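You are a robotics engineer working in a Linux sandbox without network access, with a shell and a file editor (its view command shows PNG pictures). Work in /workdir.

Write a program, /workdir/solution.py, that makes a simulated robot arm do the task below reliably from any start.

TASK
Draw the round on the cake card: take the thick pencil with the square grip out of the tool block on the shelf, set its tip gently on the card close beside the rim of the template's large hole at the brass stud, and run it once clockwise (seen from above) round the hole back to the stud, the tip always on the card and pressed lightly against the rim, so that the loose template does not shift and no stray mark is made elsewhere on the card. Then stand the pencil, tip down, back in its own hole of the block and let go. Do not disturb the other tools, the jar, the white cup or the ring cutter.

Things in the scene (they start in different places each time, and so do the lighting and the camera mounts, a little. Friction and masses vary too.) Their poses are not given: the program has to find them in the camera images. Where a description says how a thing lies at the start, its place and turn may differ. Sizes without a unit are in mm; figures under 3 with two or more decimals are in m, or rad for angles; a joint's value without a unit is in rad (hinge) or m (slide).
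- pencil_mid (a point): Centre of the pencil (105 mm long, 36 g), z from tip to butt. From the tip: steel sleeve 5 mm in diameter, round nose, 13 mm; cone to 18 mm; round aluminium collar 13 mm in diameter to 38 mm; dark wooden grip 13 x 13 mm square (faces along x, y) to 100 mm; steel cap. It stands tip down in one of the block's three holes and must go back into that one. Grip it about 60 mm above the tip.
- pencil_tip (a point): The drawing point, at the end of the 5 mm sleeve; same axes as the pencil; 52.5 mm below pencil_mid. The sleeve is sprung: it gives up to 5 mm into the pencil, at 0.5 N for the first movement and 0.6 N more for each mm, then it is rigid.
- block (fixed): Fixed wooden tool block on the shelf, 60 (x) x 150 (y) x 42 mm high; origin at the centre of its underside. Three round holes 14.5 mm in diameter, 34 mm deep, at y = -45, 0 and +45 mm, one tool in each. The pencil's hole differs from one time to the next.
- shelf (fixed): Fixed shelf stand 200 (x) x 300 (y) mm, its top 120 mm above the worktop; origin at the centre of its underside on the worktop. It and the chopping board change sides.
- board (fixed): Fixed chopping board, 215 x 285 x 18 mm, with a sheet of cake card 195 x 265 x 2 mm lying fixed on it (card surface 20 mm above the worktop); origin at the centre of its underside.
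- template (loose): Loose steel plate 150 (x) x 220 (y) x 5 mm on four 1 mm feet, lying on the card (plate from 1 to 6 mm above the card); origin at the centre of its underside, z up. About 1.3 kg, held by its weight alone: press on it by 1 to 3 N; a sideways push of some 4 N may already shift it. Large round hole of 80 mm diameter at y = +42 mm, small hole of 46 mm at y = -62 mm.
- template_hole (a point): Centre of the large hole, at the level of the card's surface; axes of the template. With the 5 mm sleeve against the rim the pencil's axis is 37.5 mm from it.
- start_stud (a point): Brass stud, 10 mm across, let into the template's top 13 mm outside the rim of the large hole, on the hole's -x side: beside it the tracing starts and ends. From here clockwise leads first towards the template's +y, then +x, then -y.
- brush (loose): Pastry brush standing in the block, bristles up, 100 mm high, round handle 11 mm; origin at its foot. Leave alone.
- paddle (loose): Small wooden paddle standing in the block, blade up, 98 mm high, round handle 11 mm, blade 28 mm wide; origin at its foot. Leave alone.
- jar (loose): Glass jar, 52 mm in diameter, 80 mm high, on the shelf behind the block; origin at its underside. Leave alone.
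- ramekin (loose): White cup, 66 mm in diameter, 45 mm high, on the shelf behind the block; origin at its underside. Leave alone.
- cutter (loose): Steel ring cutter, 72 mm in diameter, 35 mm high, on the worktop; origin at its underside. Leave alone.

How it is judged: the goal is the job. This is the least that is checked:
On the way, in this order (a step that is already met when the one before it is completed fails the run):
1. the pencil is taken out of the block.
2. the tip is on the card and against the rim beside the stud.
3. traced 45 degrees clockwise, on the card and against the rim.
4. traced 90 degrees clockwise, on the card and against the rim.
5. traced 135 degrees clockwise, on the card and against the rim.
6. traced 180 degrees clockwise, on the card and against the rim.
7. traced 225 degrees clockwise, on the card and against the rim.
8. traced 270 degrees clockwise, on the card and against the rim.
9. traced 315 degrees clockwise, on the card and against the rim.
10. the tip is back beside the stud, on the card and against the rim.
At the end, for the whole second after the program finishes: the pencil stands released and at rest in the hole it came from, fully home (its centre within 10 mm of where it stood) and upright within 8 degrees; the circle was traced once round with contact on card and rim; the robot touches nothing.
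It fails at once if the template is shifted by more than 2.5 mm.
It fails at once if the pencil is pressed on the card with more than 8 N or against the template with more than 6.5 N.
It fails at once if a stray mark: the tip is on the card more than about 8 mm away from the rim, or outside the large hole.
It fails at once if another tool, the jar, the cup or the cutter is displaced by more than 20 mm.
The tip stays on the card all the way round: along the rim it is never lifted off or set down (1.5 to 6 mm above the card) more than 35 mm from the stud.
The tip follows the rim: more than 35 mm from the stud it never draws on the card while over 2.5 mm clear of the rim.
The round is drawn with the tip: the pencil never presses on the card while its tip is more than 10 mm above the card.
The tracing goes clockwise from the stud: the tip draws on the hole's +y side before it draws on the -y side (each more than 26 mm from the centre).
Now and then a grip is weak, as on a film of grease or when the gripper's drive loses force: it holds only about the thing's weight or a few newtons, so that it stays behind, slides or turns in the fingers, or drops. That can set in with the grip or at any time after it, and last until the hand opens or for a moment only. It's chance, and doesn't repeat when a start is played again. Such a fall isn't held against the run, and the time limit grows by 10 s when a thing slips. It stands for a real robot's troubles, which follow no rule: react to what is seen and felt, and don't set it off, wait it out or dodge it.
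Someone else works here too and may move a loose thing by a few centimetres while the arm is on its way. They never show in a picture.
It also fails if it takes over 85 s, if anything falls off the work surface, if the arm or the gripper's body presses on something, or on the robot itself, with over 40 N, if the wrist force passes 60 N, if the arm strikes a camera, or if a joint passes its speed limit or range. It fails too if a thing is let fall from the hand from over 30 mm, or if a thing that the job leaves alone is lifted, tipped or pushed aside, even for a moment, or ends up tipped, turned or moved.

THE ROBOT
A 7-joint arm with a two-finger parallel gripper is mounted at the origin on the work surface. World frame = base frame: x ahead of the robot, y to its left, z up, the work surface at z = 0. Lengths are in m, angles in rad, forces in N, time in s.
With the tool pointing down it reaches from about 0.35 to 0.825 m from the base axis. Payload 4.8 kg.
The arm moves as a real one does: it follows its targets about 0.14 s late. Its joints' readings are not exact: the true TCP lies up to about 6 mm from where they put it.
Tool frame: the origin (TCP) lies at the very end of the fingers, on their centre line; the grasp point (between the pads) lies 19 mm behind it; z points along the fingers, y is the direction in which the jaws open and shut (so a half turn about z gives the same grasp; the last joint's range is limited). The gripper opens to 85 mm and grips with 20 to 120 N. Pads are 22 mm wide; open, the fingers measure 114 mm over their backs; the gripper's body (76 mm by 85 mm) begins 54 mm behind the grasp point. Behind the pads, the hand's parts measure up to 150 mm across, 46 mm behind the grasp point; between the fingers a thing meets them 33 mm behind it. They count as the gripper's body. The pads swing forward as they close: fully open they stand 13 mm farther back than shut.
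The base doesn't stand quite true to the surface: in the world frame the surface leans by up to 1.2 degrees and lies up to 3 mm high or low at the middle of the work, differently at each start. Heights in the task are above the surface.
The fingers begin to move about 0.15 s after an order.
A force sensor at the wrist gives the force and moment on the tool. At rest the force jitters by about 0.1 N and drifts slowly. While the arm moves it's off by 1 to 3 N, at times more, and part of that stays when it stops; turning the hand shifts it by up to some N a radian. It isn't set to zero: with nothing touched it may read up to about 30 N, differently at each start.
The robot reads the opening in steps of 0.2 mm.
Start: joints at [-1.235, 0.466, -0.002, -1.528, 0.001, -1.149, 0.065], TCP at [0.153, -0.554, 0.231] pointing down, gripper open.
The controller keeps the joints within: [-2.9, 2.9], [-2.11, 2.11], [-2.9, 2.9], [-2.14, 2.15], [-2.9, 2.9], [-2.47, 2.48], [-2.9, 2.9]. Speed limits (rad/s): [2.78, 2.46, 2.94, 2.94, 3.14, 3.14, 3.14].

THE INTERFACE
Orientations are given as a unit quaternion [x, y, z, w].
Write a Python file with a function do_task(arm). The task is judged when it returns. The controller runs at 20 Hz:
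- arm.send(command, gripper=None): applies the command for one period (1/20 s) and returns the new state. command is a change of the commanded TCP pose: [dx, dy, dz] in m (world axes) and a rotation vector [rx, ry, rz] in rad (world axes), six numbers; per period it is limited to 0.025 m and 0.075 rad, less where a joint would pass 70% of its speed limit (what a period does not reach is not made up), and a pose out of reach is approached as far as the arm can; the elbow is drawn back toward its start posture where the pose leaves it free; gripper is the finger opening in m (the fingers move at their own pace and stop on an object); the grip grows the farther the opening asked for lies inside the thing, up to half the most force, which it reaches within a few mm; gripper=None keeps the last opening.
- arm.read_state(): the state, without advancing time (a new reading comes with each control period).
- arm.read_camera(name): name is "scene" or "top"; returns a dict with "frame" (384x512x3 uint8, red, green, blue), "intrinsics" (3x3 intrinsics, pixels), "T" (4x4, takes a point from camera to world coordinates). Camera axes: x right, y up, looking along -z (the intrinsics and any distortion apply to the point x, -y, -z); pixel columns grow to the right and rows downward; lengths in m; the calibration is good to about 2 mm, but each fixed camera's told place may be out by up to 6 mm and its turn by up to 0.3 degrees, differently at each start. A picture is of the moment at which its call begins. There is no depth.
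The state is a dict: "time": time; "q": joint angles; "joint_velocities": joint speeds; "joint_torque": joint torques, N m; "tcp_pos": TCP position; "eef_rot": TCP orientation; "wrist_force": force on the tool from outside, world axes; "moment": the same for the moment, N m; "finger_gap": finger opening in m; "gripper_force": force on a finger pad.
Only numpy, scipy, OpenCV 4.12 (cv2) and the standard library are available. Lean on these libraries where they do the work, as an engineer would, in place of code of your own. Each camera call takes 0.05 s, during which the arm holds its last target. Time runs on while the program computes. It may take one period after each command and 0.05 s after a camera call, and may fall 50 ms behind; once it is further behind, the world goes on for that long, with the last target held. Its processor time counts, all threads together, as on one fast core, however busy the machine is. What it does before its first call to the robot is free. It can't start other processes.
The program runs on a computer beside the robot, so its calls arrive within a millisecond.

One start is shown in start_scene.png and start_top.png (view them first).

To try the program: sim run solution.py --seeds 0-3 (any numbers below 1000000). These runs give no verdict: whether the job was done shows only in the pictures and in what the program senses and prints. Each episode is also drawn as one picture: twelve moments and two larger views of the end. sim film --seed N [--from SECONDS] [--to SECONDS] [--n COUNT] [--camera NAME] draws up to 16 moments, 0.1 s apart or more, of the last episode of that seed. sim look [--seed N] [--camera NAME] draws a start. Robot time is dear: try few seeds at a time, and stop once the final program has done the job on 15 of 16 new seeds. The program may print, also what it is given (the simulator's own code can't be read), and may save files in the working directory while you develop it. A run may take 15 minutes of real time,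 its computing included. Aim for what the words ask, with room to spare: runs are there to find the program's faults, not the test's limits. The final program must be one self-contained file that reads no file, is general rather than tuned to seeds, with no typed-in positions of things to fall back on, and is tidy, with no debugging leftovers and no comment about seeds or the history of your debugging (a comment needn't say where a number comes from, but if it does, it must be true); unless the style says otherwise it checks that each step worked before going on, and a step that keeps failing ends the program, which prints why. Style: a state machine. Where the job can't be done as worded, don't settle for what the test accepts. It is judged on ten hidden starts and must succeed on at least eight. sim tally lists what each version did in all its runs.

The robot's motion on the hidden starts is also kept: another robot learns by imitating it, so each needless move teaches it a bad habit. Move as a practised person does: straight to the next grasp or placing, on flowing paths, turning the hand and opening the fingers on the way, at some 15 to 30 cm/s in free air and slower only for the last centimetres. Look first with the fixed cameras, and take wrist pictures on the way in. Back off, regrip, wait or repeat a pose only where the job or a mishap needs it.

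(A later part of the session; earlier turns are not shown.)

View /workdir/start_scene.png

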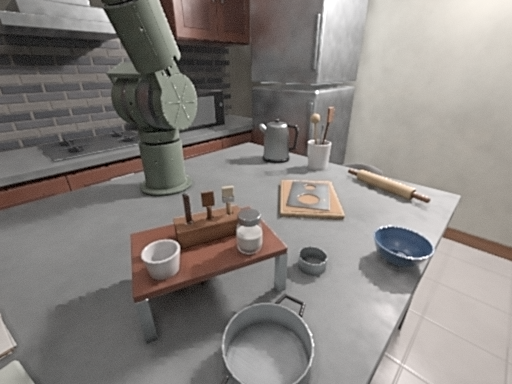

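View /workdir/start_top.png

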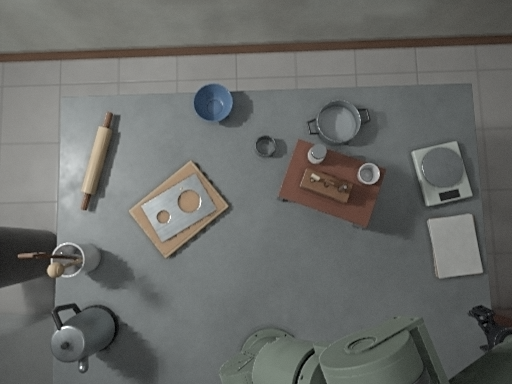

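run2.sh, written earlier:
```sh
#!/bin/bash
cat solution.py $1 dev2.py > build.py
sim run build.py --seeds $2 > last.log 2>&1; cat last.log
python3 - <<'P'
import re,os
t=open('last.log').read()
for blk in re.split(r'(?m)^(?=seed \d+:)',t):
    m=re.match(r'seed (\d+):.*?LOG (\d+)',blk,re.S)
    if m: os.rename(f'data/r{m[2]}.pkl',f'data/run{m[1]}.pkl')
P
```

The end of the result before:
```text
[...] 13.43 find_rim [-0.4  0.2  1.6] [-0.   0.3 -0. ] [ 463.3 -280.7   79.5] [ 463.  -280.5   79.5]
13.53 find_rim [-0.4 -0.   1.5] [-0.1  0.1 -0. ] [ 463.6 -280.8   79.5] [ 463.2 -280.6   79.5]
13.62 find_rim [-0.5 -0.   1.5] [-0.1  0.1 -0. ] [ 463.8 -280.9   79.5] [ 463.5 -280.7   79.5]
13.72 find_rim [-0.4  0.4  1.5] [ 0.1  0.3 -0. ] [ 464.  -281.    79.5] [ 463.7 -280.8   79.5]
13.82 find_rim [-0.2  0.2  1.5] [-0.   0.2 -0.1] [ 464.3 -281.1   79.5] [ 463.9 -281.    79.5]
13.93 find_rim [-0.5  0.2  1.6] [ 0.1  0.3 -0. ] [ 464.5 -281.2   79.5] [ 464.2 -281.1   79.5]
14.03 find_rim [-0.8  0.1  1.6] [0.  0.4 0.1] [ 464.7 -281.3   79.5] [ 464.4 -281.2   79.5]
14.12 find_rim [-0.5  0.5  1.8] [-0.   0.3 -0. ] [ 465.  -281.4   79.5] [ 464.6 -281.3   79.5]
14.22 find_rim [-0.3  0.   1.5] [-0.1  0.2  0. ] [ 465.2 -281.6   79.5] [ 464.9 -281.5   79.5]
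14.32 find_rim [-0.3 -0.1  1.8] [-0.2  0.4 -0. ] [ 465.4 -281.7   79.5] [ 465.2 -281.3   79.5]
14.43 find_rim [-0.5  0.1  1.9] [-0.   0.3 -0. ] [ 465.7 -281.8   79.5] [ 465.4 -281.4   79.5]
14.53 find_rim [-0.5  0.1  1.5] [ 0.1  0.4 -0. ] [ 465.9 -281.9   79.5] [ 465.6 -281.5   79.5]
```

```bash
cd /workdir && cat lib.py; cat > dbg204.py <<'E'
exec(open('lib.py').read())
for n in list(range(16)):
    import pickle
    L=load(n) if n!=0 else None
    if L is None: continue
    si=Sight(View(L['pics'][0][1],'top'),View(L['pics'][1][1],'scene')); print(n,si.template*[1e3,1e3,57.3],{k:(v-si.template)*[1e3,1e3,57.3] for k,v in si.template_seen.items()}.get('scene'))
L=load(204); P=L['pics']; dbg.clear(); si=Sight(View(P[0][1],'top'),View(P[1][1],'scene')); print(dbg); print(si.template_seen)
S=L['steps']; sg=[s for s in S if s['tag']=='grasp'][-1]; done=False
for name,shot,s,tag in P[2:]:
    v=View(shot,name); dbg.clear()
    if tag=='carry' and not done: si.gripped(sg); done=True
    if tag!='grasp': si.see_hand(v,s)
    if tag=='carry' and name=='scene' and s['time']>sg['time']+1.2 and si.see_pencil(v,s): print('SLIP?')
    if tag!='reach': si.see_template(v)
    print('%.1f'%s['time'],dbg)
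sv=si.survey
for k,i in sv.index.items(): print(k,(sv.errors[i]*1e3).round(1))
E
python3 dbg204.py; sim film --seed 204 --from 10 --to 14.5 --n 4
```

```text
import pickle,time,sys
dbg=[]
def DBG(**k): dbg.append(k)
def TRACE(r): pass
_tag=['']
exec(''.join(open(f'p_{n}.py').read() for n in ('head','vision','hand','est','mot')))
np.set_printoptions(precision=2,suppress=True,linewidth=200)
def load(n): return pickle.load(open(f'data/run{n}.pkl','rb'))
def crop(shot,v,s,parts,sh,k=4,W=240,H=400,txt='',z=.05,gam=.7):
    R=hand_frame(s); u,w=v.project(s['tcp_pos']-R[:,2]*z)
    M=np.array([[k,0,W/2-k*u],[0,k,H/2-k*w]])
    im=cv2.warpAffine((255*(shot['frame'][...,::-1]/255)**gam).astype(np.uint8),M,(W,H),flags=cv2.INTER_CUBIC)
    m=np.zeros(im.shape[:2],np.uint8)
    for x in parts: cv2.fillConvexPoly(m,cv2.convexHull(np.int32(np.round((v.project(x)+sh)*k+M[:,2]))),1)
    cv2.drawContours(im,cv2.findContours(m,cv2.RETR_LIST,cv2.CHAIN_APPROX_NONE)[0],-1,(0,255,0),1)
    cv2.putText(im,txt,(2,12),0,.42,(0,255,255)); return im
def sheet(ims,n,fn='pics/e.png'):
    ims=ims+[ims[0]*0]*(-len(ims)%n); cv2.imwrite(fn,np.vstack([np.hstack(ims[i:i+n]) for i in range(0,len(ims),n)]))
1 [589.03 376.94  18.85] [  7.15 -13.64   0.2 ]
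2 [ 543.04 -127.02  345.5 ] [-5.07  0.13  1.45]
3 [458.25 359.2    2.37] [ 3.09 -2.01  0.91]
4 [ 533.57 -217.03  351.25] [-6.73  4.63  0.1 ]
5 [453.72 337.32   6.86] [-7.75  5.11  1.34]
6 [ 511.97 -219.89  350.21] [-3.55  7.37  0.42]
7 [601.14 269.64   3.21] [-9.36 18.86  0.66]
8 [ 432.58 -218.68  338.33] [ 7.67  2.56 -0.01]
9 [625.87 241.31   8.38] [-11.85   1.19   0.19]
10 [ 630.57 -172.91  347.5 ] [2.46 3.55 0.61]
11 [ 417.62 -277.15  307.89] [ 4.73 -2.67 -0.24]
12 [532.05 331.84   0.66] [  8.37 -14.51   0.05]
13 [530.08 179.74 331.85] [-8.   -0.35 -0.06]
14 [594.92 221.83  28.43] [-2.11  1.82 -0.51]
15 [552.65 -78.12   4.1 ] [ 4.63 -8.71  0.89]
[{'score': 0.679393470287323}, {'share': np.float64(0.8478260869565217)}, {'score': 0.7472546696662903, 'share': np.float64(1.0)}, {'score': 0.8721554279327393, 'share': np.float64(0.9864864864864865)}, {'pencil': np.int64(0), 'ratio': np.float32(0.4771028), 'br': np.float32(1.653587)}, {'miss': array([0., 0.]), 'sig': np.float64(0.0)}, {'miss': array([0., 0.]), 'sig': np.float64(0.0)}, {'score': 0.8487381339073181, 'share': np.float64(1.0)}, {'miss': array([0., 0.]), 'sig': np.float64(0.0)}, {'score': 0.7861272692680359, 'share': np.float64(0.9814814814814815)}, {'miss': array([ 0.34, -0.61]), 'sig': np.float64(0.2565116881713213)}, {'share': np.float64(0.6413043478260869)}, {'miss': array([-0.33, -0.34]), 'sig': np.float64(0.35107397910587573)}]
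{'top': array([ 0.43, -0.28,  2.86]), 'scene': array([ 0.43, -0.28,  2.87])}
2.1 [{'cam': 'scene', 'q': 0.24794423580169678}, {'miss': array([-0.99,  0.71]), 'sig': np.float64(0.7596199390536975)}]
2.3 [{'cam': 'scene', 'q': 0.31127268075942993}, {'miss': array([0.02, 0.05]), 'sig': np.float64(0.05584162025702257)}]
2.5 [{'cam': 'top', 'q': 0.0}]
2.7 [{'cam': 'scene', 'q': 0.3419746458530426}, {'miss': array([0.64, 0.36]), 'sig': np.float64(0.7748264324511523)}]
2.9 [{'cam': 'top', 'q': 0.20069549977779388}]
3.1 [{'cam': 'scene', 'q': 0.3511597216129303}, {'miss': array([0.89, 0.06]), 'sig': np.float64(0.9322873810007255)}]
3.3 [{'cam': 'top', 'q': 0.2871944308280945}, {'miss': array([ 0.43, -1.79]), 'sig': np.float64(1.5587291144392377)}]
3.5 [{'cam': 'scene', 'q': 0.40393707156181335}, {'miss': array([0.41, 0.4 ]), 'sig': np.float64(0.645898302521019)}]
3.7 [{'cam': 'top', 'q': 0.3149974048137665}, {'miss': array([-0.15, -0.14]), 'sig': np.float64(0.4983139132828968)}]
3.9 [{'cam': 'scene', 'q': 0.32409244775772095}, {'miss': array([0.43, 0.27]), 'sig': np.float64(0.5817301880678024)}]
4.6 [{'score': 0.8547274470329285, 'share': np.float64(1.0)}, {'tmove': array([-0.03, -0.13,  0.1 ]), 'cam': 'top'}]
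7.3 [{'miss': array([-0.45,  0.19, -0.38]), 'sig': np.float64(0.291849024030208)}, {'miss': array([-0., -0., -0.]), 'sig': np.float64(0.0768023829435748)}, {'cam': 'top', 'q': 0.3189410865306854}, {'miss': array([ 0.1 , -0.08]), 'sig': np.float64(0.3656543503662577)}, {'score': 0.8532798290252686, 'share': np.float64(1.0)}, {'tmove': array([-0.17, -0.16, -0.17]), 'cam': 'top'}]
7.5 [{'cam': 'scene', 'q': 0.41615283489227295}, {'miss': array([ 0.1 , -0.29]), 'sig': np.float64(0.34977526775807305)}, {'pen': 0.4640476405620575, 'sh': array([-0.11, -3.98])}, {'miss': array([-0.04, -1.34]), 'sig': np.float64(1.5431433709024156)}, {'score': 0.7886723875999451, 'share': np.float64(1.0)}, {'tmove': array([ 0.  , -0.03,  0.08]), 'cam': 'scene'}]
7.7 [{'cam': 'top', 'q': 0.2958296239376068}, {'miss': array([0.13, 0.4 ]), 'sig': np.float64(1.1772596519801803)}, {'score': 0.8542599678039551, 'share': np.float64(1.0)}, {'tmove': array([-0.01,  0.01, -0.05]), 'cam': 'top'}]
7.9 [{'cam': 'scene', 'q': 0.35744333267211914}, {'miss': array([-0.18,  0.28]), 'sig': np.float64(0.38726976438592386)}, {'pen': 0.37504851818084717, 'sh': array([ 0.01, -1.05])}, {'score': 0.790027916431427, 'share': np.float64(1.0)}, {'tmove': array([ 0.01, -0.01, -0.06]), 'cam': 'scene'}]
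8.1 [{'cam': 'scene', 'q': 0.28299480676651}, {'miss': array([-0.09,  0.22]), 'sig': np.float64(0.27904659853844344)}, {'pen': 0.39216142892837524, 'sh': array([-0.33,  0.  ])}, {'score': 0.7907397747039795, 'share': np.float64(0.9814814814814815)}, {'tmove': array([ 0.03, -0.02,  0.02]), 'cam': 'scene'}]
8.3 [{'cam': 'scene', 'q': 0.29729968309402466}, {'miss': array([-0.29,  0.14]), 'sig': np.float64(0.37436543280784507)}, {'pen': 0.5047931671142578, 'sh': array([-1.13, -0.5 ])}, {'miss': array([-0.44, -0.2 ]), 'sig': np.float64(0.6129747388209924)}, {'score': 0.78664231300354, 'share': np.float64(1.0)}, {'tmove': array([-0.06, -0.03, -0.07]), 'cam': 'scene'}]
8.5 [{'cam': 'scene', 'q': 0.3239840865135193}, {'miss': array([-0.42,  0.84]), 'sig': np.float64(1.1084371543088483)}, {'pen': 0.5088926553726196, 'sh': array([-0.66, -0.22])}, {'miss': array([-0.27, -0.09]), 'sig': np.float64(0.37791007663750914)}, {'score': 0.7862207889556885, 'share': np.float64(0.9814814814814815)}, {'tmove': array([ 0.02, -0.02, -0.03]), 'cam': 'scene'}]
8.7 [{'cam': 'scene', 'q': 0.22142364084720612}, {'pen': 0.499468594789505, 'sh': array([-1.38,  0.7 ])}, {'miss': array([-0.57,  0.29]), 'sig': np.float64(0.898912696298075)}, {'score': 0.786884069442749, 'share': np.float64(1.0)}, {'tmove': array([-0.01, -0.01,  0.02]), 'cam': 'scene'}]
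8.9 [{'cam': 'scene', 'q': 0.22515422105789185}, {'pen': 0.46411940455436707, 'sh': array([-0.89,  0.47])}, {'miss': array([-0.38,  0.2 ]), 'sig': np.float64(0.6008326896008003)}, {'score': 0.7856683731079102, 'share': np.float64(1.0)}, {'tmove': array([-0.  , -0.  ,  0.05]), 'cam': 'scene'}]
9.1 [{'cam': 'scene', 'q': 0.265554815530777}, {'miss': array([-0.92, -0.73]), 'sig': np.float64(1.3113038680572884)}, {'pen': 0.4642370939254761, 'sh': array([-0.48,  0.8 ])}, {'miss': array([-0.21,  0.35]), 'sig': np.float64(0.5802893929572293)}, {'score': 0.7850619554519653, 'share': np.float64(0.9814814814814815)}, {'tmove': array([-0.01, -0.02, -0.02]), 'cam': 'scene'}]
9.3 [{'cam': 'scene', 'q': 0.30024775862693787}, {'miss': array([-0.35,  0.08]), 'sig': np.float64(0.41069633360922075)}, {'pen': 0.49417489767074585, 'sh': array([-0.13,  1.64])}, {'miss': array([-0.06,  0.73]), 'sig': np.float64(1.0658011353350074)}, {'score': 0.783829927444458, 'share': np.float64(0.9814814814814815)}, {'tmove': array([ 0.11, -0.11,  0.02]), 'cam': 'scene'}]
9.5 [{'cam': 'scene', 'q': 0.3419608771800995}, {'miss': array([-0.1 , -0.36]), 'sig': np.float64(0.4367916866225386)}, {'pen': 0.46586933732032776, 'sh': array([-0.37,  1.33])}, {'miss': array([-0.16,  0.59]), 'sig': np.float64(0.9029242475080246)}, {'score': 0.7804587483406067, 'share': np.float64(0.9444444444444444)}, {'tmove': array([ 0.17, -0.14,  0.11]), 'cam': 'scene'}]
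9.7 [{'cam': 'scene', 'q': 0.3381732404232025}, {'miss': array([-0.2,  0.1]), 'sig': np.float64(0.26780076368862027)}, {'pen': 0.48101750016212463, 'sh': array([0.01, 1.05])}, {'miss': array([0.  , 0.46]), 'sig': np.float64(0.7033266938041658)}, {'score': 0.7713096141815186, 'share': np.float64(0.9259259259259259)}, {'tmove': array([ 0.1 , -0.09,  0.09]), 'cam': 'scene'}]
top [-2.   0.8 -1.2  1.3  1.5  1.3]
scene [-2.3  2.3  0.2  0.6  0.9  0.7]
joints [-2.4  0.5 -1.8  3.  -0.9  2.3 -0. ]
worktop [ 2.  -5.5  4.3]
shelf [-5.1  2.3]
socket [-4.9  2.1]
hole [-3.7  3.5]
pencil [ 0.8  0.  -1.8 -1. ]
picture: /workdir/pics/part_2_204.png
```

```bash
cd /workdir && python3 replay.py 1,2,3,4,5,6,7,8,9,10,11,13,14; python3 - <<'E'
import cv2,numpy as np,glob
f=sorted(glob.glob('pics/film_46_*')+glob.glob('pics/film_52_*')+glob.glob('pics/film_56_*'))
ims=[]
for x in f:
    im=cv2.imread(x)[740:1060,60:560].copy(); cv2.putText(im,x[-7:-4],(5,25),0,.8,(0,255,255),2); ims.append(im)
cv2.imwrite('pics/e.png',np.vstack([np.hstack(ims[i:i+3]) for i in range(0,12,3)]))
E
```

View /workdir/pics/e.png

```text
grasp x,y,z | centre radial, along | first radial | z | pencil x,y,z,swing
1 [ 0.89 -3.58 -3.98 -0.17 -0.43  0.23  0.28  2.38 -0.08 -6.06  0.06]
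2 [-0.19 -0.62 -1.72 -0.2  -0.16  0.3  -0.28  0.08 -0.05 -4.98 -0.08]
3 [ 1.27 -3.01 -4.33 -0.54 -0.43 -0.17  0.83  0.98 -0.01 -0.19 -0.09]
4 [ 0.75 -1.13 -2.6  -1.57 -0.61 -1.04  3.55  0.58 -0.13 -4.21  0.08]
5 [-1.37 -1.07  0.47 -1.42 -0.1  -0.96  1.12 -0.99  0.01 -0.34 -0.22]
6 [ 0.09 -0.01  0.56  1.55 -0.7   1.91 -0.09  1.46  0.   -0.65 -0.07]
7 [-0.98  0.02  0.61  0.35  0.32  0.93  0.41 -1.2  -0.07  1.6  -0.14]
8 [-0.12  0.29  0.42  2.21 -1.29  2.82 -0.08  1.47  0.01  1.58 -0.11]
9 [-0.26 -4.02  0.79  0.45  1.76  0.51  0.21  1.73  0.01 -0.58  0.01]
10 [-0.38  0.38  0.91 -0.25 -0.16  0.32  2.21  1.44  0.08 -1.14 -0.18]
11 [ 1.11 -0.44  0.52  0.49 -0.45  0.9   0.52  0.41 -0.19  2.45  0.21]
13 [-0.02 -4.43  0.8  -0.17 -0.2  -0.1   2.19 -0.34 -0.07  1.9  -0.07]
14 [-0.73 -0.19  0.42  0.65  1.39  1.19 -0.46  2.15 -0.03 -1.49  0.05]
mean [ 0.   -1.37 -0.55  0.11 -0.08  0.53  0.8   0.78 -0.04 -0.93 -0.04] 
std  [0.78 1.68 1.84 1.   0.8  1.02 1.14 1.1  0.07 2.59 0.12]
```

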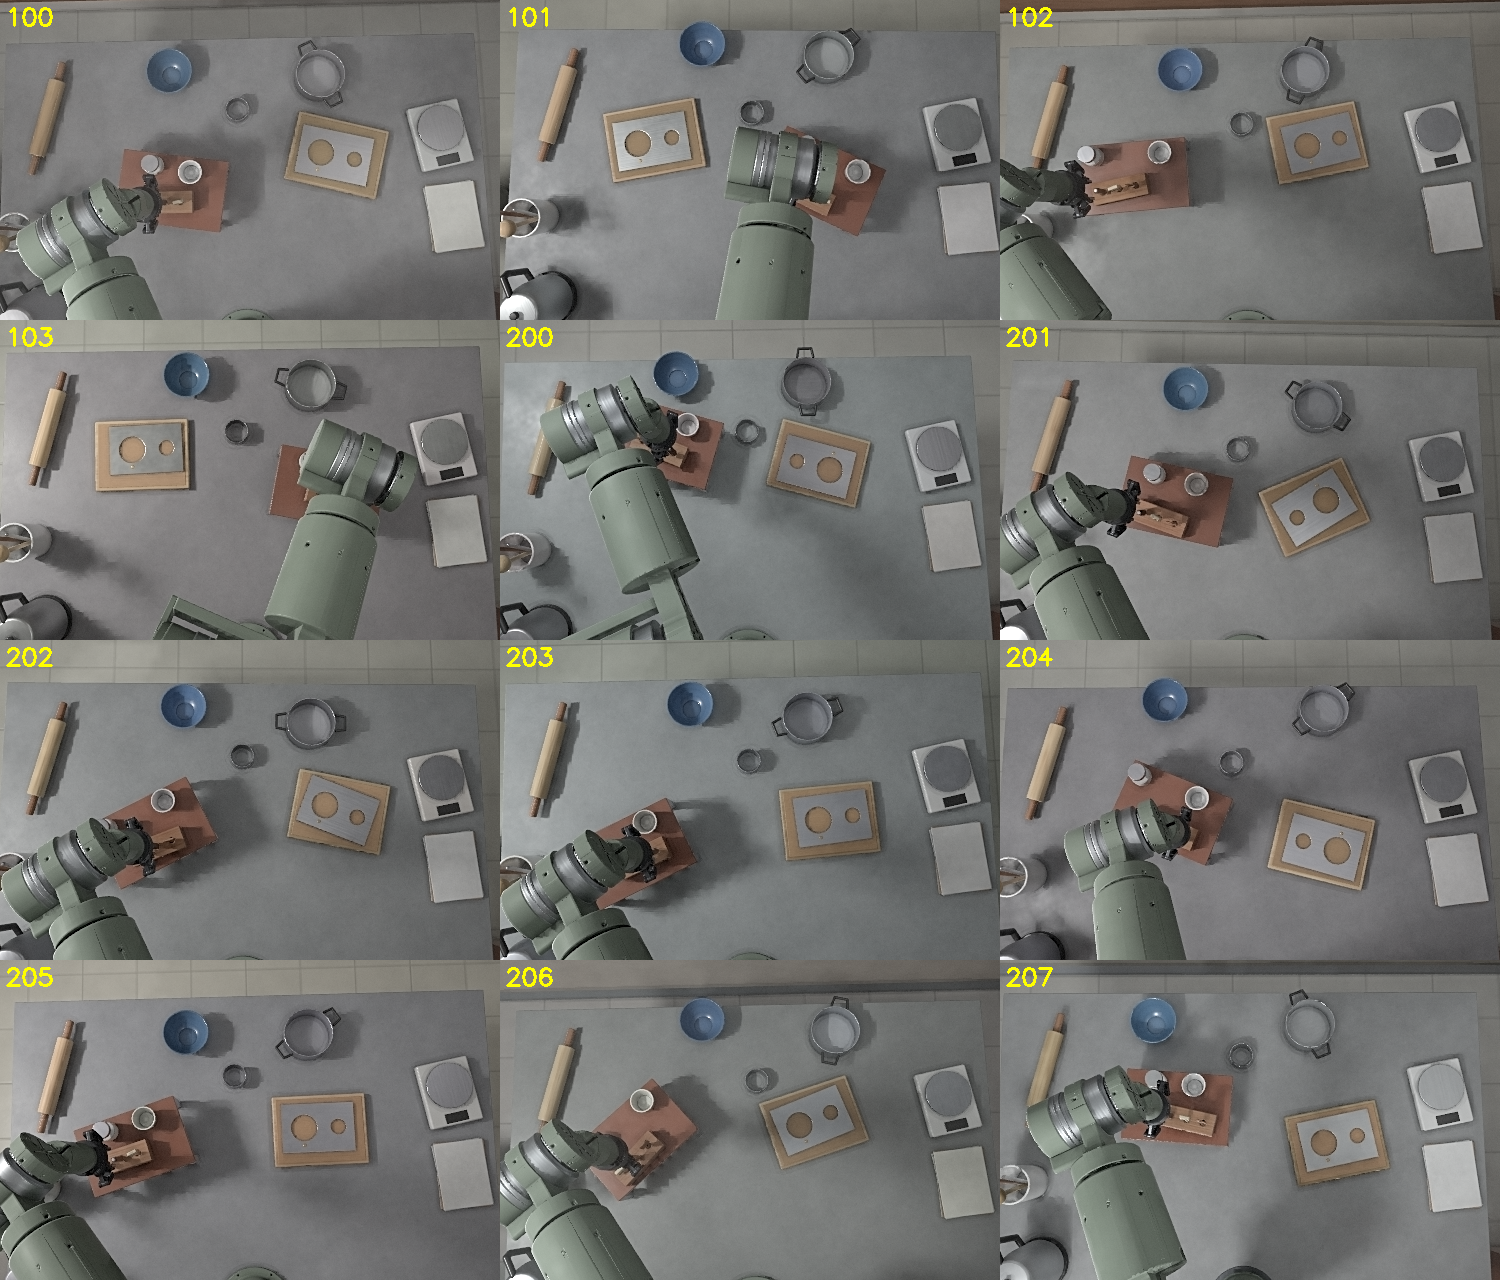

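```bash
cd /workdir && cp solution.py sol_v2.py && python3 - <<'E'
s=open('solution.py').read()
def sub(a,b):
    global s
    assert s.count(a)==1,(a,s.count(a))
    s=s.replace(a,b)
sub('''CLEARANCE = 0.001          # between sleeve and rim on the way down
''','''CLEARANCE = 0.0012         # between sleeve and rim where the tip lands
SLANT = 0.35               # of the way down, so that the tip passes the plate's edge farther in
''')
sub("        self.drawn = False\n","        self.drawn, self.clearance = False, CLEARANCE\n")
sub("TRACE_RADIUS - CLEARANCE, HOVER)","TRACE_RADIUS - self.clearance - SLANT * HOVER, HOVER)")
sub("self.aimed = self.tip_target() - HOVER * UP","self.aimed = self.tip_target() + HOVER * (SLANT * out - UP)")
sub('''            if force[2] > 0.8:
''','''            push = max(-force @ out, 0)
            if force[2] > 0.8 + 0.3 * push:
''')
sub('''            self.glide_tip(-UP * np.interp(height, (0.002, 0.008), (0.0055, 0.01))
                           - out * np.clip((-force @ out - 0.5) * 0.003, 0, 0.006))
''','''            down = np.interp(height, (0.002, 0.008), (0.0055, 0.01))
            outward = SLANT * down * (height > 0) if push < 0.5 else -min((push - 0.5) * 0.003, 0.006)
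            self.glide_tip(outward * out - down * UP)
''')
a=s.index("        while (self.tip_target() - self.aimed) @ out < CLEARANCE"); b=s.index("    def trace(self)")
s=s[:a]+'''        while (self.tip_target() - self.aimed) @ out < self.clearance + 0.0055:
            force = self.tip_force(4)
            on_rim = -force @ out > 0.5 + 0.5 * max(force[2], 1.0)
            if on_rim and force[2] > 0.9:
                return self.trace
            self.glide_tip((0 if on_rim else 0.002) * out + self.press_speed() * UP)
            self.check_firm()
        if self.press_level > self.aimed[2]:
            # Pressed in and yet above the card's level: the tip has stood on the plate.
            self.clearance += 0.003
        raise Slipped("the rim was not felt")

'''+s[b:]
open('solution.py','w').write(s)
E
./run2.sh f0.py 204,8 ; python3 tr2.py 204 8;  python3 - <<'E'
import pickle,numpy as np
for n in (204,8):
  L=pickle.load(open(f'/workdir/data/run{n}.pkl','rb'))
  for s in L['steps'][::2]:
    if s['tag'] in('touch_down','find_rim'): print(round(s['time'],2),s['tag'],s['w'][:3].round(1),(s['w'][3:]/.259).round(1),(s['cmd']*1e3).round(1),((s['tcp_pos']-s['due'])*1e3).round(1))
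E
```

View /workdir/pics/p.png

```text
seed 204: stopped at 85.00 s: out of time (85.0 s, 0.06 s of it while the program computed)
  peaks (forces smoothed over 0.04 s; joint_speed as a share of its limit): {'wrist_N': 6.03, 'joint_speed': 0.35}
  printed:
    0.00 look [ 153.2 -553.7  230.6]
    0.00 reach [ 153.2 -553.7  230.6]
    4.56 grasp [462.1 159.1 187.1]
    6.06 carry [462.1 159.1 187.1]
    9.91 touch_down [ 452.5 -275.7   90.7]
    11.41 find_rim [ 456.9 -278.1   78.1]
    11.51 trace [ 457.1 -278.2   77.9]
    trace: the pencil gives way in the fingers; taking the pencil back for a new grip
    23.31 break_off [ 383.8 -309.1   79.2]
    23.56 carry_back [ 383.5 -308.9   79.2]
    26.71 insert [462.5 159.5 228. ]
    28.56 release [462.2 159.2 184.5]
    28.86 reach [462.2 159.2 184.5]
    29.06 grasp [462.4 158.6 189. ]
    30.56 carry [462.4 158.6 189. ]
    34.41 touch_down [ 452.5 -275.5   91.5]
    35.71 find_rim [ 456.6 -277.9   80.1]
    36.01 trace [ 457.4 -278.3   80.1]
    trace: the pencil gives way in the fingers; taking the pencil back for a new grip
    46.86 break_off [ 387.  -315.6   80.5]
    47.11 carry_back [ 386.7 -315.5   80.5]
    50.26 insert [462.5 159.2 229.9]
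    52.16 release [462.1 158.4 186. ]
    52.46 reach [462.1 158.4 186. ]
    52.66 grasp [462.4 158.2 189.3]
    54.16 carry [462.4 158.2 189.3]
    58.01 touch_down [ 452.6 -275.3   91.9]
    59.31 find_rim [ 456.7 -277.8   80.4]
    find_rim: the rim was not felt; taking the pencil back for a new grip
    63.16 break_off [ 466.3 -283.    81.3]
    63.41 carry_back [ 466.6 -283.2   81.3]
    66.41 insert [462.3 158.7 230.3]
    68.36 release [462.1 157.8 185.9]
    68.66 reach [462.1 157.8 185.9]
    68.86 grasp [462.3 157.9 189.4]
    70.36 carry [462.3 157.9 189.4]
    74.21 touch_down [ 449.7 -274.7   92. ]
    76.51 find_rim [ 454.8 -278.3   75.1]
    77.06 trace [ 456.  -278.9   74.7]
    LOG 40241894
seed 8: ran (33.86 s, 0.06 s of it while the program computed)
  peaks (forces smoothed over 0.04 s; joint_speed as a share of its limit): {'wrist_N': 8.39, 'joint_speed': 0.32}
  printed:
    0.00 look [ 153.2 -553.7  230.6]
    0.00 reach [ 153.2 -553.7  230.6]
    5.06 grasp [490.2 285.  186.3]
    6.56 carry [490.1 285.  186.3]
    10.66 touch_down [ 405.1 -197.3   94.9]
    12.66 find_rim [ 402.1 -198.1   79.3]
    14.86 trace [ 400.4 -199.8   78.8]
    traced with 0.3 to 3.2 N on the rim, 1.0 to 2.2 N on the card
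    25.91 carry_back [ 412.5 -211.5   77.5]
    29.16 insert [490.3 284.8 228.7]
    31.11 release [490.  284.8 184.3]
    31.41 withdraw [490.  284.8 184.3]
    the template is seen 0.1 mm from where it lay
    the round is drawn and the pencil is back in its hole
    LOG 44077904
seed 8 drawn, picture: /workdir/pics/film_59_8.png
seed 204 drawn, picture: /workdir/pics/film_59_204.png
2 run
204 [-0.72 -0.03  0.37  2.78  4.31] 0.8050918208632644
8 [0.28 0.73 1.87 2.81 3.26] 0.6408256384957024
10.01 touch_down [ 0.2  0.4 -0.4] [0.1 0.1 0.1] [ 452.7 -275.9   89.7] [ 0.4  1.1 -0.1]
10.11 touch_down [-0.1 -0.3 -0.3] [0.1 0.2 0.1] [ 453.1 -276.    88.7] [-0.6  0.9 -0.6]
10.21 touch_down [-0.  -0.2 -0.4] [0.1 0.1 0.1] [ 453.4 -276.2   87.7] [-1.3  0.5 -0.2]
10.31 touch_down [-0.1  0.1 -0.3] [0.2 0.3 0.1] [ 453.8 -276.4   86.7] [-1.8  0.4  0.1]
10.41 touch_down [-0.1 -0.2  0.6] [-0. -0.  0.] [ 454.2 -276.6   85.7] [-1.1 -0.1  0.5]
10.51 touch_down [ 0.2 -0.1 -0.2] [-0. -0. -0.] [ 454.6 -276.8   84.8] [-0.3 -0.5  0.6]
10.61 touch_down [ 0.2 -0.1 -0.1] [ 0. -0.  0.] [ 454.9 -277.    83.8] [-0.1 -0.4  0.1]
10.71 touch_down [0.4 0.1 0.3] [ 0.  -0.1 -0. ] [ 455.3 -277.2   82.9] [-0.2 -0.1 -0.3]
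10.81 touch_down [ 0.4 -0.6 -0.4] [ 0. -0.  0.] [ 455.6 -277.3   82. ] [-0.1 -0.1 -0.3]
10.91 touch_down [-0.1 -0.4  0.1] [ 0. -0.  0.] [ 455.9 -277.5   81.2] [ 0.2 -0.2 -0.1]
11.01 touch_down [-0.1 -0.2 -0.1] [-0.1 -0.   0. ] [ 456.2 -277.6   80.5] [ 0.5 -0.3  0.2]
11.11 touch_down [ 0.  -0.5  0. ] [-0. -0.  0.] [ 456.4 -277.8   79.8] [ 0.6 -0.3  0.3]
11.21 touch_down [-0.3 -0.2  0.6] [-0.   0.3 -0. ] [ 456.7 -277.9   79.2] [ 0.6 -0.3  0.2]
11.31 touch_down [-0.9 -0.1  1.1] [-0.   0.6 -0.1] [ 456.9 -278.1   78.6] [ 0.5 -0.3  0.1]
11.41 touch_down [-1.  -0.1  1.5] [-0.1  0.9 -0.1] [ 456.9 -278.1   78.1] [ 0.4 -0.3  0.1]
11.51 find_rim [-1.4 -0.4  1.8] [-0.1  1.2 -0.1] [ 457.1 -278.2   77.9] [ 0.4 -0.3  0.1]
34.51 touch_down [-0.5  0.7  0.4] [ 0.  -0.1 -0. ] [ 452.8 -275.7   90.6] [ 0.   1.1 -1. ]
34.61 touch_down [-0.2  0.6 -0.1] [ 0. -0. -0.] [ 453.1 -275.9   89.6] [-0.8  0.8 -1.4]
34.71 touch_down [-0.4  0.2  0.2] [-0.   0.1 -0. ] [ 453.5 -276.1   88.6] [-1.3  0.4 -0.9]
34.81 touch_down [-0.5  0.3  0.2] [ 0.   0.1 -0. ] [ 453.8 -276.3   87.6] [-1.7  0.3 -0.5]
34.91 touch_down [0.1 0.  0.4] [ 0. -0. -0.] [ 454.2 -276.5   86.6] [-1.1  0.1 -0. ]
35.01 touch_down [ 0.1 -0.4  0.4] [-0.  -0.1  0. ] [ 454.6 -276.7   85.7] [-0.2 -0.1 -0. ]
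35.11 touch_down [ 0.5 -0.5  0.4] [ 0.  0. -0.] [ 454.9 -276.9   84.7] [ 0.  -0.3 -0.4]
35.21 touch_down [ 0.1 -0.5  0.1] [ 0.  0. -0.] [ 455.3 -277.1   83.8] [-0.  -0.3 -0.6]
35.31 touch_down [ 0.2 -0.4  0.2] [ 0. -0.  0.] [ 455.6 -277.3   82.9] [ 0.1 -0.2 -0.6]
35.41 touch_down [ 0.2 -0.2  0.3] [-0.   0.1  0. ] [ 455.9 -277.5   82.1] [ 0.5 -0.2 -0.3]
35.51 touch_down [0.2 0.  0.2] [ 0.  0. -0.] [ 456.2 -277.6   81.4] [ 0.7 -0.4  0. ]
35.61 touch_down [-0.5  0.1  0.7] [ 0.1  0.3 -0. ] [ 456.4 -277.8   80.7] [ 0.8 -0.5  0.2]
35.71 touch_down [-0.6 -0.2  1.3] [-0.3  0.3 -0. ] [ 456.6 -277.9   80.1] [ 0.8 -0.5  0.2]
35.81 find_rim [-0.5 -0.1  1.4] [-0.   0.3 -0.1] [ 456.9 -278.1   79.9] [ 0.2 -0.1  0. ]
35.91 find_rim [-0.7  0.1  1.3] [ 0.1  0.7 -0.1] [ 457.1 -278.2   80. ] [-0.2  0.  -0.1]
36.01 find_rim [-0.9  0.   1.2] [ 0.2  1.  -0.1] [ 457.4 -278.3   80.1] [-0.4  0.1 -0.2]
58.11 touch_down [-0.2 -0.2  0.3] [ 0.1 -0.1 -0. ] [ 452.9 -275.5   90.9] [-0.2  1.  -1.1]
58.21 touch_down [-0.4  0.1 -0.1] [0. 0. 0.] [ 453.2 -275.7   89.9] [-0.9  0.8 -1.5]
58.31 touch_down [-0.3 -0.1 -0.2] [0.  0.1 0. ] [ 453.6 -275.9   89. ] [-1.5  0.4 -1. ]
58.41 touch_down [-1.   0.1 -0.2] [ 0.1  0.1 -0. ] [ 453.9 -276.1   88. ] [-1.8  0.3 -0.5]
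58.51 touch_down [ 0.5 -0.1  0.2] [ 0. -0. -0.] [ 454.3 -276.3   87. ] [-0.9  0.2 -0.1]
58.61 touch_down [-0.   0.   0.3] [0.1 0.  0.1] [ 454.7 -276.5   86. ] [-0.1 -0.2 -0. ]
58.71 touch_down [-0.2 -0.   0.4] [-0.  -0.1  0. ] [ 455.  -276.7   85. ] [ 0.1 -0.3 -0.4]
58.81 touch_down [0.5 0.  0.4] [0. 0. 0.] [ 455.4 -276.9   84.1] [-0.  -0.3 -0.7]
58.91 touch_down [-0.3 -0.1  0. ] [ 0.1  0.1 -0. ] [ 455.7 -277.1   83.3] [ 0.1 -0.1 -0.7]
59.01 touch_down [ 0.1 -0.4  0.1] [-0. -0.  0.] [ 456.  -277.3   82.5] [ 0.4 -0.2 -0.4]
59.11 touch_down [ 0.  -0.2  0.4] [0. 0. 0.] [ 456.2 -277.4   81.7] [ 0.7 -0.4 -0. ]
59.21 touch_down [-0.3  0.1  0.7] [0.1 0.1 0. ] [ 456.5 -277.6   81.1] [ 0.8 -0.6  0.2]
59.31 touch_down [ 0.1 -0.1  1.1] [-0.2  0.  -0.1] [ 456.7 -277.8   80.4] [ 0.4 -0.2  0.1]
59.41 find_rim [ 0.4 -0.1  1.6] [-0.  0.  0.] [ 456.9 -277.9   80.2] [ 0.  0. -0.]
59.51 find_rim [-0.1  0.3  2. ] [ 0.1  0.2 -0. ] [ 457.2 -278.    80.1] [-0.3  0.1 -0.1]
59.61 find_rim [-0.5  0.4  1.9] [ 0.3  0.5 -0. ] [ 457.4 -278.1   80.2] [-0.5  0.1 -0.2]
59.71 find_rim [-1.1  0.4  1.9] [ 0.4  1.  -0.1] [ 457.7 -278.2   80.2] [-0.5  0.1 -0.1]
59.81 find_rim [-0.9  0.1  2.2] [-0.   0.8 -0.1] [ 457.9 -278.3   80.2] [-0.4  0.3 -0.2]
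59.91 find_rim [-0.7 -0.   2.3] [-0.   0.5 -0.1] [ 458.2 -278.5   80.3] [-0.3  0.3 -0.1]
60.01 find_rim [-0.6 -0.1  2. ] [-0.   0.5 -0. ] [ 458.4 -278.6   80.3] [-0.2  0.3 -0.1]
60.11 find_rim [-0.4 -0.   2.2] [ 0.   0.3 -0.1] [ 458.7 -278.7   80.4] [-0.3  0.3 -0.1]
60.21 find_rim [-0.4  0.2  2.3] [-0.1  0.3  0. ] [ 458.9 -278.9   80.4] [-0.3  0.2 -0.2]
60.31 find_rim [-0.3  0.3  2.4] [-0.   0.2 -0. ] [ 459.2 -279.    80.4] [-0.3  0.2 -0.2]
60.41 find_rim [-0.2  0.1  1.9] [-0.   0.3 -0. ] [ 459.5 -279.1   80.5] [-0.3  0.2 -0.2]
60.51 find_rim [-0.2  0.1  1.8] [-0.   0.3 -0.1] [ 459.7 -279.3   80.5] [-0.4  0.2 -0.2]
60.61 find_rim [-0.4 -0.2  1.9] [-0.1  0.3 -0. ] [ 460.  -279.4   80.6] [-0.4  0.3 -0.2]
60.71 find_rim [-0.  -0.1  2.3] [-0.1  0.2 -0. ] [ 460.2 -279.5   80.6] [-0.4  0.3 -0.2]
60.81 find_rim [-0.2 -0.1  2.1] [-0.1  0.3 -0.1] [ 460.5 -279.7   80.7] [-0.4  0.3 -0.2]
60.91 find_rim [-0.1 -0.2  2.1] [-0.1  0.2 -0.1] [ 460.7 -279.8   80.7] [-0.4  0.3 -0.2]
61.01 find_rim [-0.4  0.   2. ] [-0.1  0.1 -0. ] [ 461.  -280.    80.8] [-0.4  0.3 -0.2]
61.11 find_rim [-0.4  0.   2. ] [-0.1  0.3 -0. ] [ 461.3 -280.1   80.8] [-0.4  0.4 -0.2]
61.21 find_rim [-0.5  0.   1.7] [-0.   0.3  0.1] [ 461.5 -280.2   80.8] [-0.3  0.4 -0.2]
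61.31 find_rim [-0.4 -0.2  1.7] [-0.1  0.2 -0. ] [ 461.8 -280.4   80.9] [-0.3  0.4 -0.2]
61.41 find_rim [-0.   0.   1.9] [-0.   0.2  0. ] [ 462.  -280.5   80.9] [-0.3  0.4 -0.2]
61.51 find_rim [-0.2  0.1  1.9] [ 0.   0.2 -0. ] [ 462.3 -280.7   80.9] [-0.3  0.4 -0.2]
61.61 find_rim [-0.4 -0.1  1.9] [-0.   0.2 -0. ] [ 462.5 -280.8   81. ] [-0.3  0.4 -0.2]
61.71 find_rim [-0.   0.   1.7] [-0.   0.2  0. ] [ 462.8 -280.9   81. ] [-0.3  0.5 -0.2]
61.81 find_rim [-0.5 -0.   1.6] [-0.1  0.1  0. ] [ 463.  -281.1   81. ] [-0.3  0.5 -0.2]
61.91 find_rim [-0.1 -0.   1.8] [0.  0.2 0. ] [ 463.3 -281.2   81. ] [-0.3  0.5 -0.2]
62.01 find_rim [-0.5 -0.1  1.8] [-0.   0.2  0. ] [ 463.5 -281.4   81.1] [-0.3  0.5 -0.2]
62.11 find_rim [-0.2 -0.1  2. ] [-0.   0.3 -0. ] [ 463.8 -281.5   81.1] [-0.3  0.5 -0.2]
62.21 find_rim [-0.2  0.2  2. ] [-0.1  0.2 -0. ] [ 464.  -281.7   81.1] [-0.3  0.5 -0.2]
62.31 find_rim [-0.2 -0.2  1.7] [ 0.1  0.3 -0. ] [ 464.3 -281.8   81.1] [-0.3  0.5 -0.2]
62.41 find_rim [-0.2 -0.1  2. ] [ 0.   0.2 -0. ] [ 464.5 -281.9   81.1] [-0.3  0.5 -0.2]
62.51 find_rim [-0.1 -0.2  1.8] [ 0.   0.3 -0. ] [ 464.8 -282.1   81.2] [-0.3  0.5 -0.2]
62.61 find_rim [-0.3  0.3  1.8] [0.1 0.2 0. ] [ 465.  -282.2   81.2] [-0.3  0.5 -0.2]
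62.71 find_rim [-0.2  0.1  1.8] [ 0.1  0.1 -0. ] [ 465.3 -282.4   81.2] [-0.4  0.2 -0.2]
62.81 find_rim [-0.4  0.3  2.1] [0.1 0.3 0. ] [ 465.5 -282.5   81.2] [-0.4  0.2 -0.2]
62.91 find_rim [-0.  -0.1  1.8] [-0.   0.1 -0. ] [ 465.7 -282.7   81.2] [-0.4  0.2 -0.2]
63.01 find_rim [-0.2 -0.3  2.2] [ 0.   0.3 -0. ] [ 466.  -282.8   81.3] [-0.4  0.2 -0.2]
63.11 find_rim [-0.2 -0.3  1.8] [-0.   0.2  0.1] [ 466.2 -282.9   81.3] [-0.4  0.2 -0.2]
74.26 touch_down [-0.1  0.1 -0.3] [0.1 0.  0. ] [ 449.8 -274.7   91.5] [ 0.1  0.9 -0.5]
74.36 touch_down [0.3 0.3 0.1] [ 0.  -0.1 -0. ] [ 450.1 -274.9   90.5] [-0.5  0.8 -1.1]
74.46 touch_down [ 0.2  0.6 -0.1] [0.1 0.  0. ] [ 450.4 -275.1   89.5] [-1.2  0.5 -1. ]
74.56 touch_down [0.2 0.3 0.2] [-0.  0. -0.] [ 450.8 -275.3   88.6] [-1.8  0.4 -0.8]
74.66 touch_down [-0.1 -0.4 -0.1] [ 0.  0. -0.] [ 451.2 -275.6   87.6] [-1.5  0.4 -0.6]
74.76 touch_down [-0.4 -0.   0.3] [ 0.  0. -0.] [ 451.5 -275.8   86.6] [-0.4 -0.1 -0.2]
74.86 touch_down [ 0.1 -0.  -0.4] [0. 0. 0.] [ 451.9 -276.    85.6] [ 0.  -0.3 -0.3]
74.96 touch_down [-0.4  0.  -0.3] [ 0.  0. -0.] [ 452.3 -276.2   84.7] [ 0.1 -0.2 -0.5]
75.06 touch_down [-0.3  0.1  0.1] [ 0.  0. -0.] [ 452.6 -276.4   83.8] [ 0.2 -0.1 -0.5]
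75.16 touch_down [-0.1  0.   0. ] [0. 0. 0.] [ 452.9 -276.6   83. ] [ 0.4 -0.3 -0.3]
75.26 touch_down [-0.4  0.   0.1] [0.  0.1 0. ] [ 453.2 -276.7   82.2] [ 0.6 -0.5 -0. ]
75.36 touch_down [-0.4  0.1 -0.1] [ 0.   0.1 -0. ] [ 453.4 -276.9   81.5] [ 0.4 -0.1  0. ]
75.46 touch_down [-0.4 -0.1  0.1] [0. 0. 0.] [ 453.6 -277.1   80.8] [ 0.   0.1 -0. ]
75.56 touch_down [-0.2 -0.2  0.2] [0. 0. 0.] [ 453.8 -277.2   80.2] [-0.2  0.1 -0. ]
75.66 touch_down [-0.1 -0.4  0.1] [-0.  0. -0.] [ 454.  -277.4   79.7] [-0.4  0.  -0.1]
75.76 touch_down [ 0.1 -0.1 -0. ] [0.1 0.1 0. ] [ 454.2 -277.5   79.1] [-0.3  0.3 -0.1]
75.86 touch_down [-0.2  0.   0.1] [0. 0. 0.] [ 454.4 -277.7   78.6] [-0.3  0.2 -0.1]
75.96 touch_down [-0.2 -0.   0.2] [ 0.   0.1 -0. ] [ 454.6 -277.8   78.1] [-0.3  0.1 -0.1]
76.06 touch_down [0.  0.  0.1] [0. 0. 0.] [ 454.7 -277.9   77.5] [-0.2 -0.   0. ]
76.16 touch_down [-0.1 -0.4  0.3] [0.1 0.  0. ] [ 454.7 -278.    77. ] [-0.1  0.2 -0. ]
76.26 touch_down [-0.  -0.1 -0.1] [0. 0. 0.] [ 454.8 -278.1   76.4] [-0.1  0.1 -0. ]
76.36 touch_down [-0.3  0.   0.3] [ 0.2 -0.   0. ] [ 454.8 -278.2   75.9] [-0.1  0.  -0. ]
76.46 touch_down [-0.1  0.5  0.8] [ 0.2 -0.   0.1] [ 454.8 -278.3   75.4] [-0.1 -0.1 -0. ]
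76.56 find_rim [-0.1 -0.1  1.2] [-0.4  0.1 -0. ] [ 454.9 -278.3   74.9] [ 0.   0.1 -0. ]
76.66 find_rim [-0.3 -0.3  1.6] [-0.2 -0.  -0. ] [ 455.1 -278.4   74.8] [0. 0. 0.]
76.76 find_rim [-0.3 -0.   1.4] [-0.1  0.   0. ] [ 455.3 -278.5   74.7] [-0.1 -0.  -0. ]
76.86 find_rim [-0.5 -0.   1.8] [ 0.2  0.4 -0. ] [ 455.5 -278.6   74.7] [-0.2  0.  -0. ]
76.96 find_rim [-1.1  0.   1.5] [ 0.3  0.8 -0.1] [ 455.8 -278.8   74.7] [-0.2  0.   0. ]
77.06 find_rim [-2.  -0.5  1.3] [-0.1  1.5 -0.2] [ 456.  -278.9   74.7] [-0.2  0.1 -0. ]
10.71 touch_down [ 0.1  0.1 -0.5] [-0.3 -0.1 -0. ] [ 405.  -197.4   94.4] [0.4 0.7 0.8]
10.81 touch_down [ 0.1  0.4 -0.2] [-0.2 -0.1  0. ] [ 404.9 -197.4   93.4] [0.3 1.3 0.5]
10.91 touch_down [-0.2 -0.1 -0.4] [-0.3 -0.1  0.1] [ 404.7 -197.4   92.4] [-0.2  1.1  0.2]
11.01 touch_down [ 0.3  0.6 -0.3] [-0.3 -0.1  0. ] [ 404.5 -197.4   91.4] [-0.8  1.1 -0.2]
11.11 touch_down [-0.1  0.  -0.1] [-0.   0.1 -0. ] [ 404.2 -197.4   90.4] [-1.1  0.5 -0.4]
11.21 touch_down [-0.3  0.1  0.1] [-0.1  0.   0. ] [ 404.  -197.4   89.4] [ 0.  -0.2 -0.1]
11.31 touch_down [-0.   0.1  0.5] [-0.  -0.   0.1] [ 403.8 -197.4   88.4] [ 0.9 -0.6  0. ]
11.41 touch_down [ 0.3 -0.  -0. ] [-0. -0. -0.] [ 403.6 -197.4   87.4] [ 1.1 -0.7  0. ]
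11.51 touch_down [ 0.3 -0.1  0.3] [0.  0.1 0. ] [ 403.4 -197.4   86.5] [ 1.1 -0.7 -0.1]
11.61 touch_down [0.3 0.  0.4] [0.  0.1 0. ] [ 403.2 -197.4   85.7] [ 0.5 -0.4 -0.1]
11.71 touch_down [-0.  -0.2  0.1] [-0.  0.  0.] [ 403.  -197.5   84.9] [ 0.2 -0.3 -0. ]
11.81 touch_down [ 0.2 -0.3  0.5] [0. 0. 0.] [ 402.9 -197.5   84.2] [ 0.1 -0.2  0. ]
11.91 touch_down [ 0.2 -0.4  0.2] [-0.  0.  0.] [ 402.7 -197.6   83.5] [-0.1 -0.1  0. ]
12.01 touch_down [ 0.1 -0.1  0.1] [-0.  0.  0.] [ 402.6 -197.6   82.9] [-0.1 -0.   0. ]
12.11 touch_down [0.1 0.1 0.3] [-0.  0.  0.] [ 402.5 -197.7   82.3] [-0.1 -0.   0. ]
12.21 touch_down [0.1 0.  0.1] [0. 0. 0.] [ 402.4 -197.7   81.8] [-0.1  0.   0. ]
12.31 touch_down [0.2 0.1 0.4] [-0.  0.  0.] [ 402.2 -197.8   81.2] [-0.1  0.  -0. ]
12.41 touch_down [ 0.3 -0.5  0.2] [ 0.  0. -0.] [ 402.1 -197.8   80.7] [-0.1  0.  -0. ]
12.51 touch_down [ 0.4 -0.1  0.7] [-0.1 -0.1 -0. ] [ 402.1 -197.9   80.1] [-0.1  0.   0. ]
12.61 touch_down [ 0.3 -0.3  0.9] [-0.2 -0.1  0. ] [ 402.1 -198.1   79.6] [ 0. -0.  0.]
12.71 find_rim [ 0.4 -0.3  1.1] [-0.2 -0.1  0. ] [ 402.1 -198.2   79.1] [ 0. -0.  0.]
12.81 find_rim [ 0.7 -0.2  1.6] [-0.3 -0.1  0. ] [ 402.  -198.2   79. ] [-0.1 -0.   0.1]
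12.91 find_rim [ 0.7 -0.   1.4] [-0.2 -0.   0.1] [ 402.  -198.3   79. ] [-0.1  0.   0. ]
13.01 find_rim [ 0.8 -0.6  1.6] [-0.3 -0.2  0.1] [ 401.9 -198.4   79. ] [-0.1  0.   0. ]
13.11 find_rim [ 0.8 -0.2  1.5] [-0.2 -0.2  0.1] [ 401.8 -198.5   79. ] [-0.  0.  0.]
13.21 find_rim [ 0.3 -0.1  1.3] [-0.1 -0.1 -0. ] [ 401.8 -198.5   79. ] [-0.  0.  0.]
13.31 find_rim [0.9 0.1 1.8] [-0.2 -0.3 -0. ] [ 401.7 -198.6   79. ] [-0.  0.  0.]
13.41 find_rim [ 0.6 -0.4  1.8] [-0.1 -0.2 -0. ] [ 401.6 -198.7   79. ] [-0.1  0.  -0. ]
13.51 find_rim [ 1.1 -0.5  1.7] [-0.2 -0.4  0. ] [ 401.5 -198.8   78.9] [-0.1  0.  -0. ]
13.61 find_rim [ 0.7 -0.1  1.7] [-0.1 -0.1  0. ] [ 401.5 -198.8   78.9] [-0.1  0.  -0. ]
13.71 find_rim [ 0.7 -0.1  1.5] [-0.2 -0.3  0. ] [ 401.4 -198.9   78.9] [-0.1  0.  -0. ]
13.81 find_rim [1.1 0.1 1.8] [-0.1 -0.2  0. ] [ 401.3 -199.    78.9] [-0.1  0.  -0. ]
13.91 find_rim [0.8 0.2 1.8] [-0.1 -0.1 -0. ] [ 401.2 -199.1   78.9] [-0.1  0.  -0. ]
14.01 find_rim [ 0.8 -0.   1.7] [-0.2 -0.2  0. ] [ 401.1 -199.2   78.9] [-0.1  0.  -0. ]
14.11 find_rim [0.3 0.3 1.6] [-0.1 -0.   0. ] [ 401.  -199.2   78.9] [-0.1  0.  -0. ]
14.21 find_rim [ 0.7 -0.1  1.8] [-0.1 -0.1  0. ] [ 401.  -199.3   78.9] [-0.1  0.  -0. ]
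14.31 find_rim [ 1.  -0.2  1.7] [-0.1 -0.3  0. ] [ 400.9 -199.4   78.9] [-0.1  0.  -0. ]
14.41 find_rim [ 0.9 -0.   1.6] [-0. -0.  0.] [ 400.8 -199.5   78.8] [-0.1  0.  -0. ]
14.51 find_rim [ 0.8 -0.1  1.6] [-0.1 -0.1  0. ] [ 400.7 -199.6   78.8] [-0.1  0.  -0. ]
14.61 find_rim [ 1.  -0.   1.5] [-0.1 -0.2  0. ] [ 400.6 -199.6   78.8] [-0.1  0.  -0. ]
14.71 find_rim [ 1.2 -0.3  1.5] [-0.3 -0.4 -0. ] [ 400.5 -199.7   78.8] [-0.  0. -0.]
14.81 find_rim [ 1.7 -0.3  1.4] [-0.4 -0.9  0. ] [ 400.4 -199.8   78.8] [ 0.1 -0.   0. ]
```

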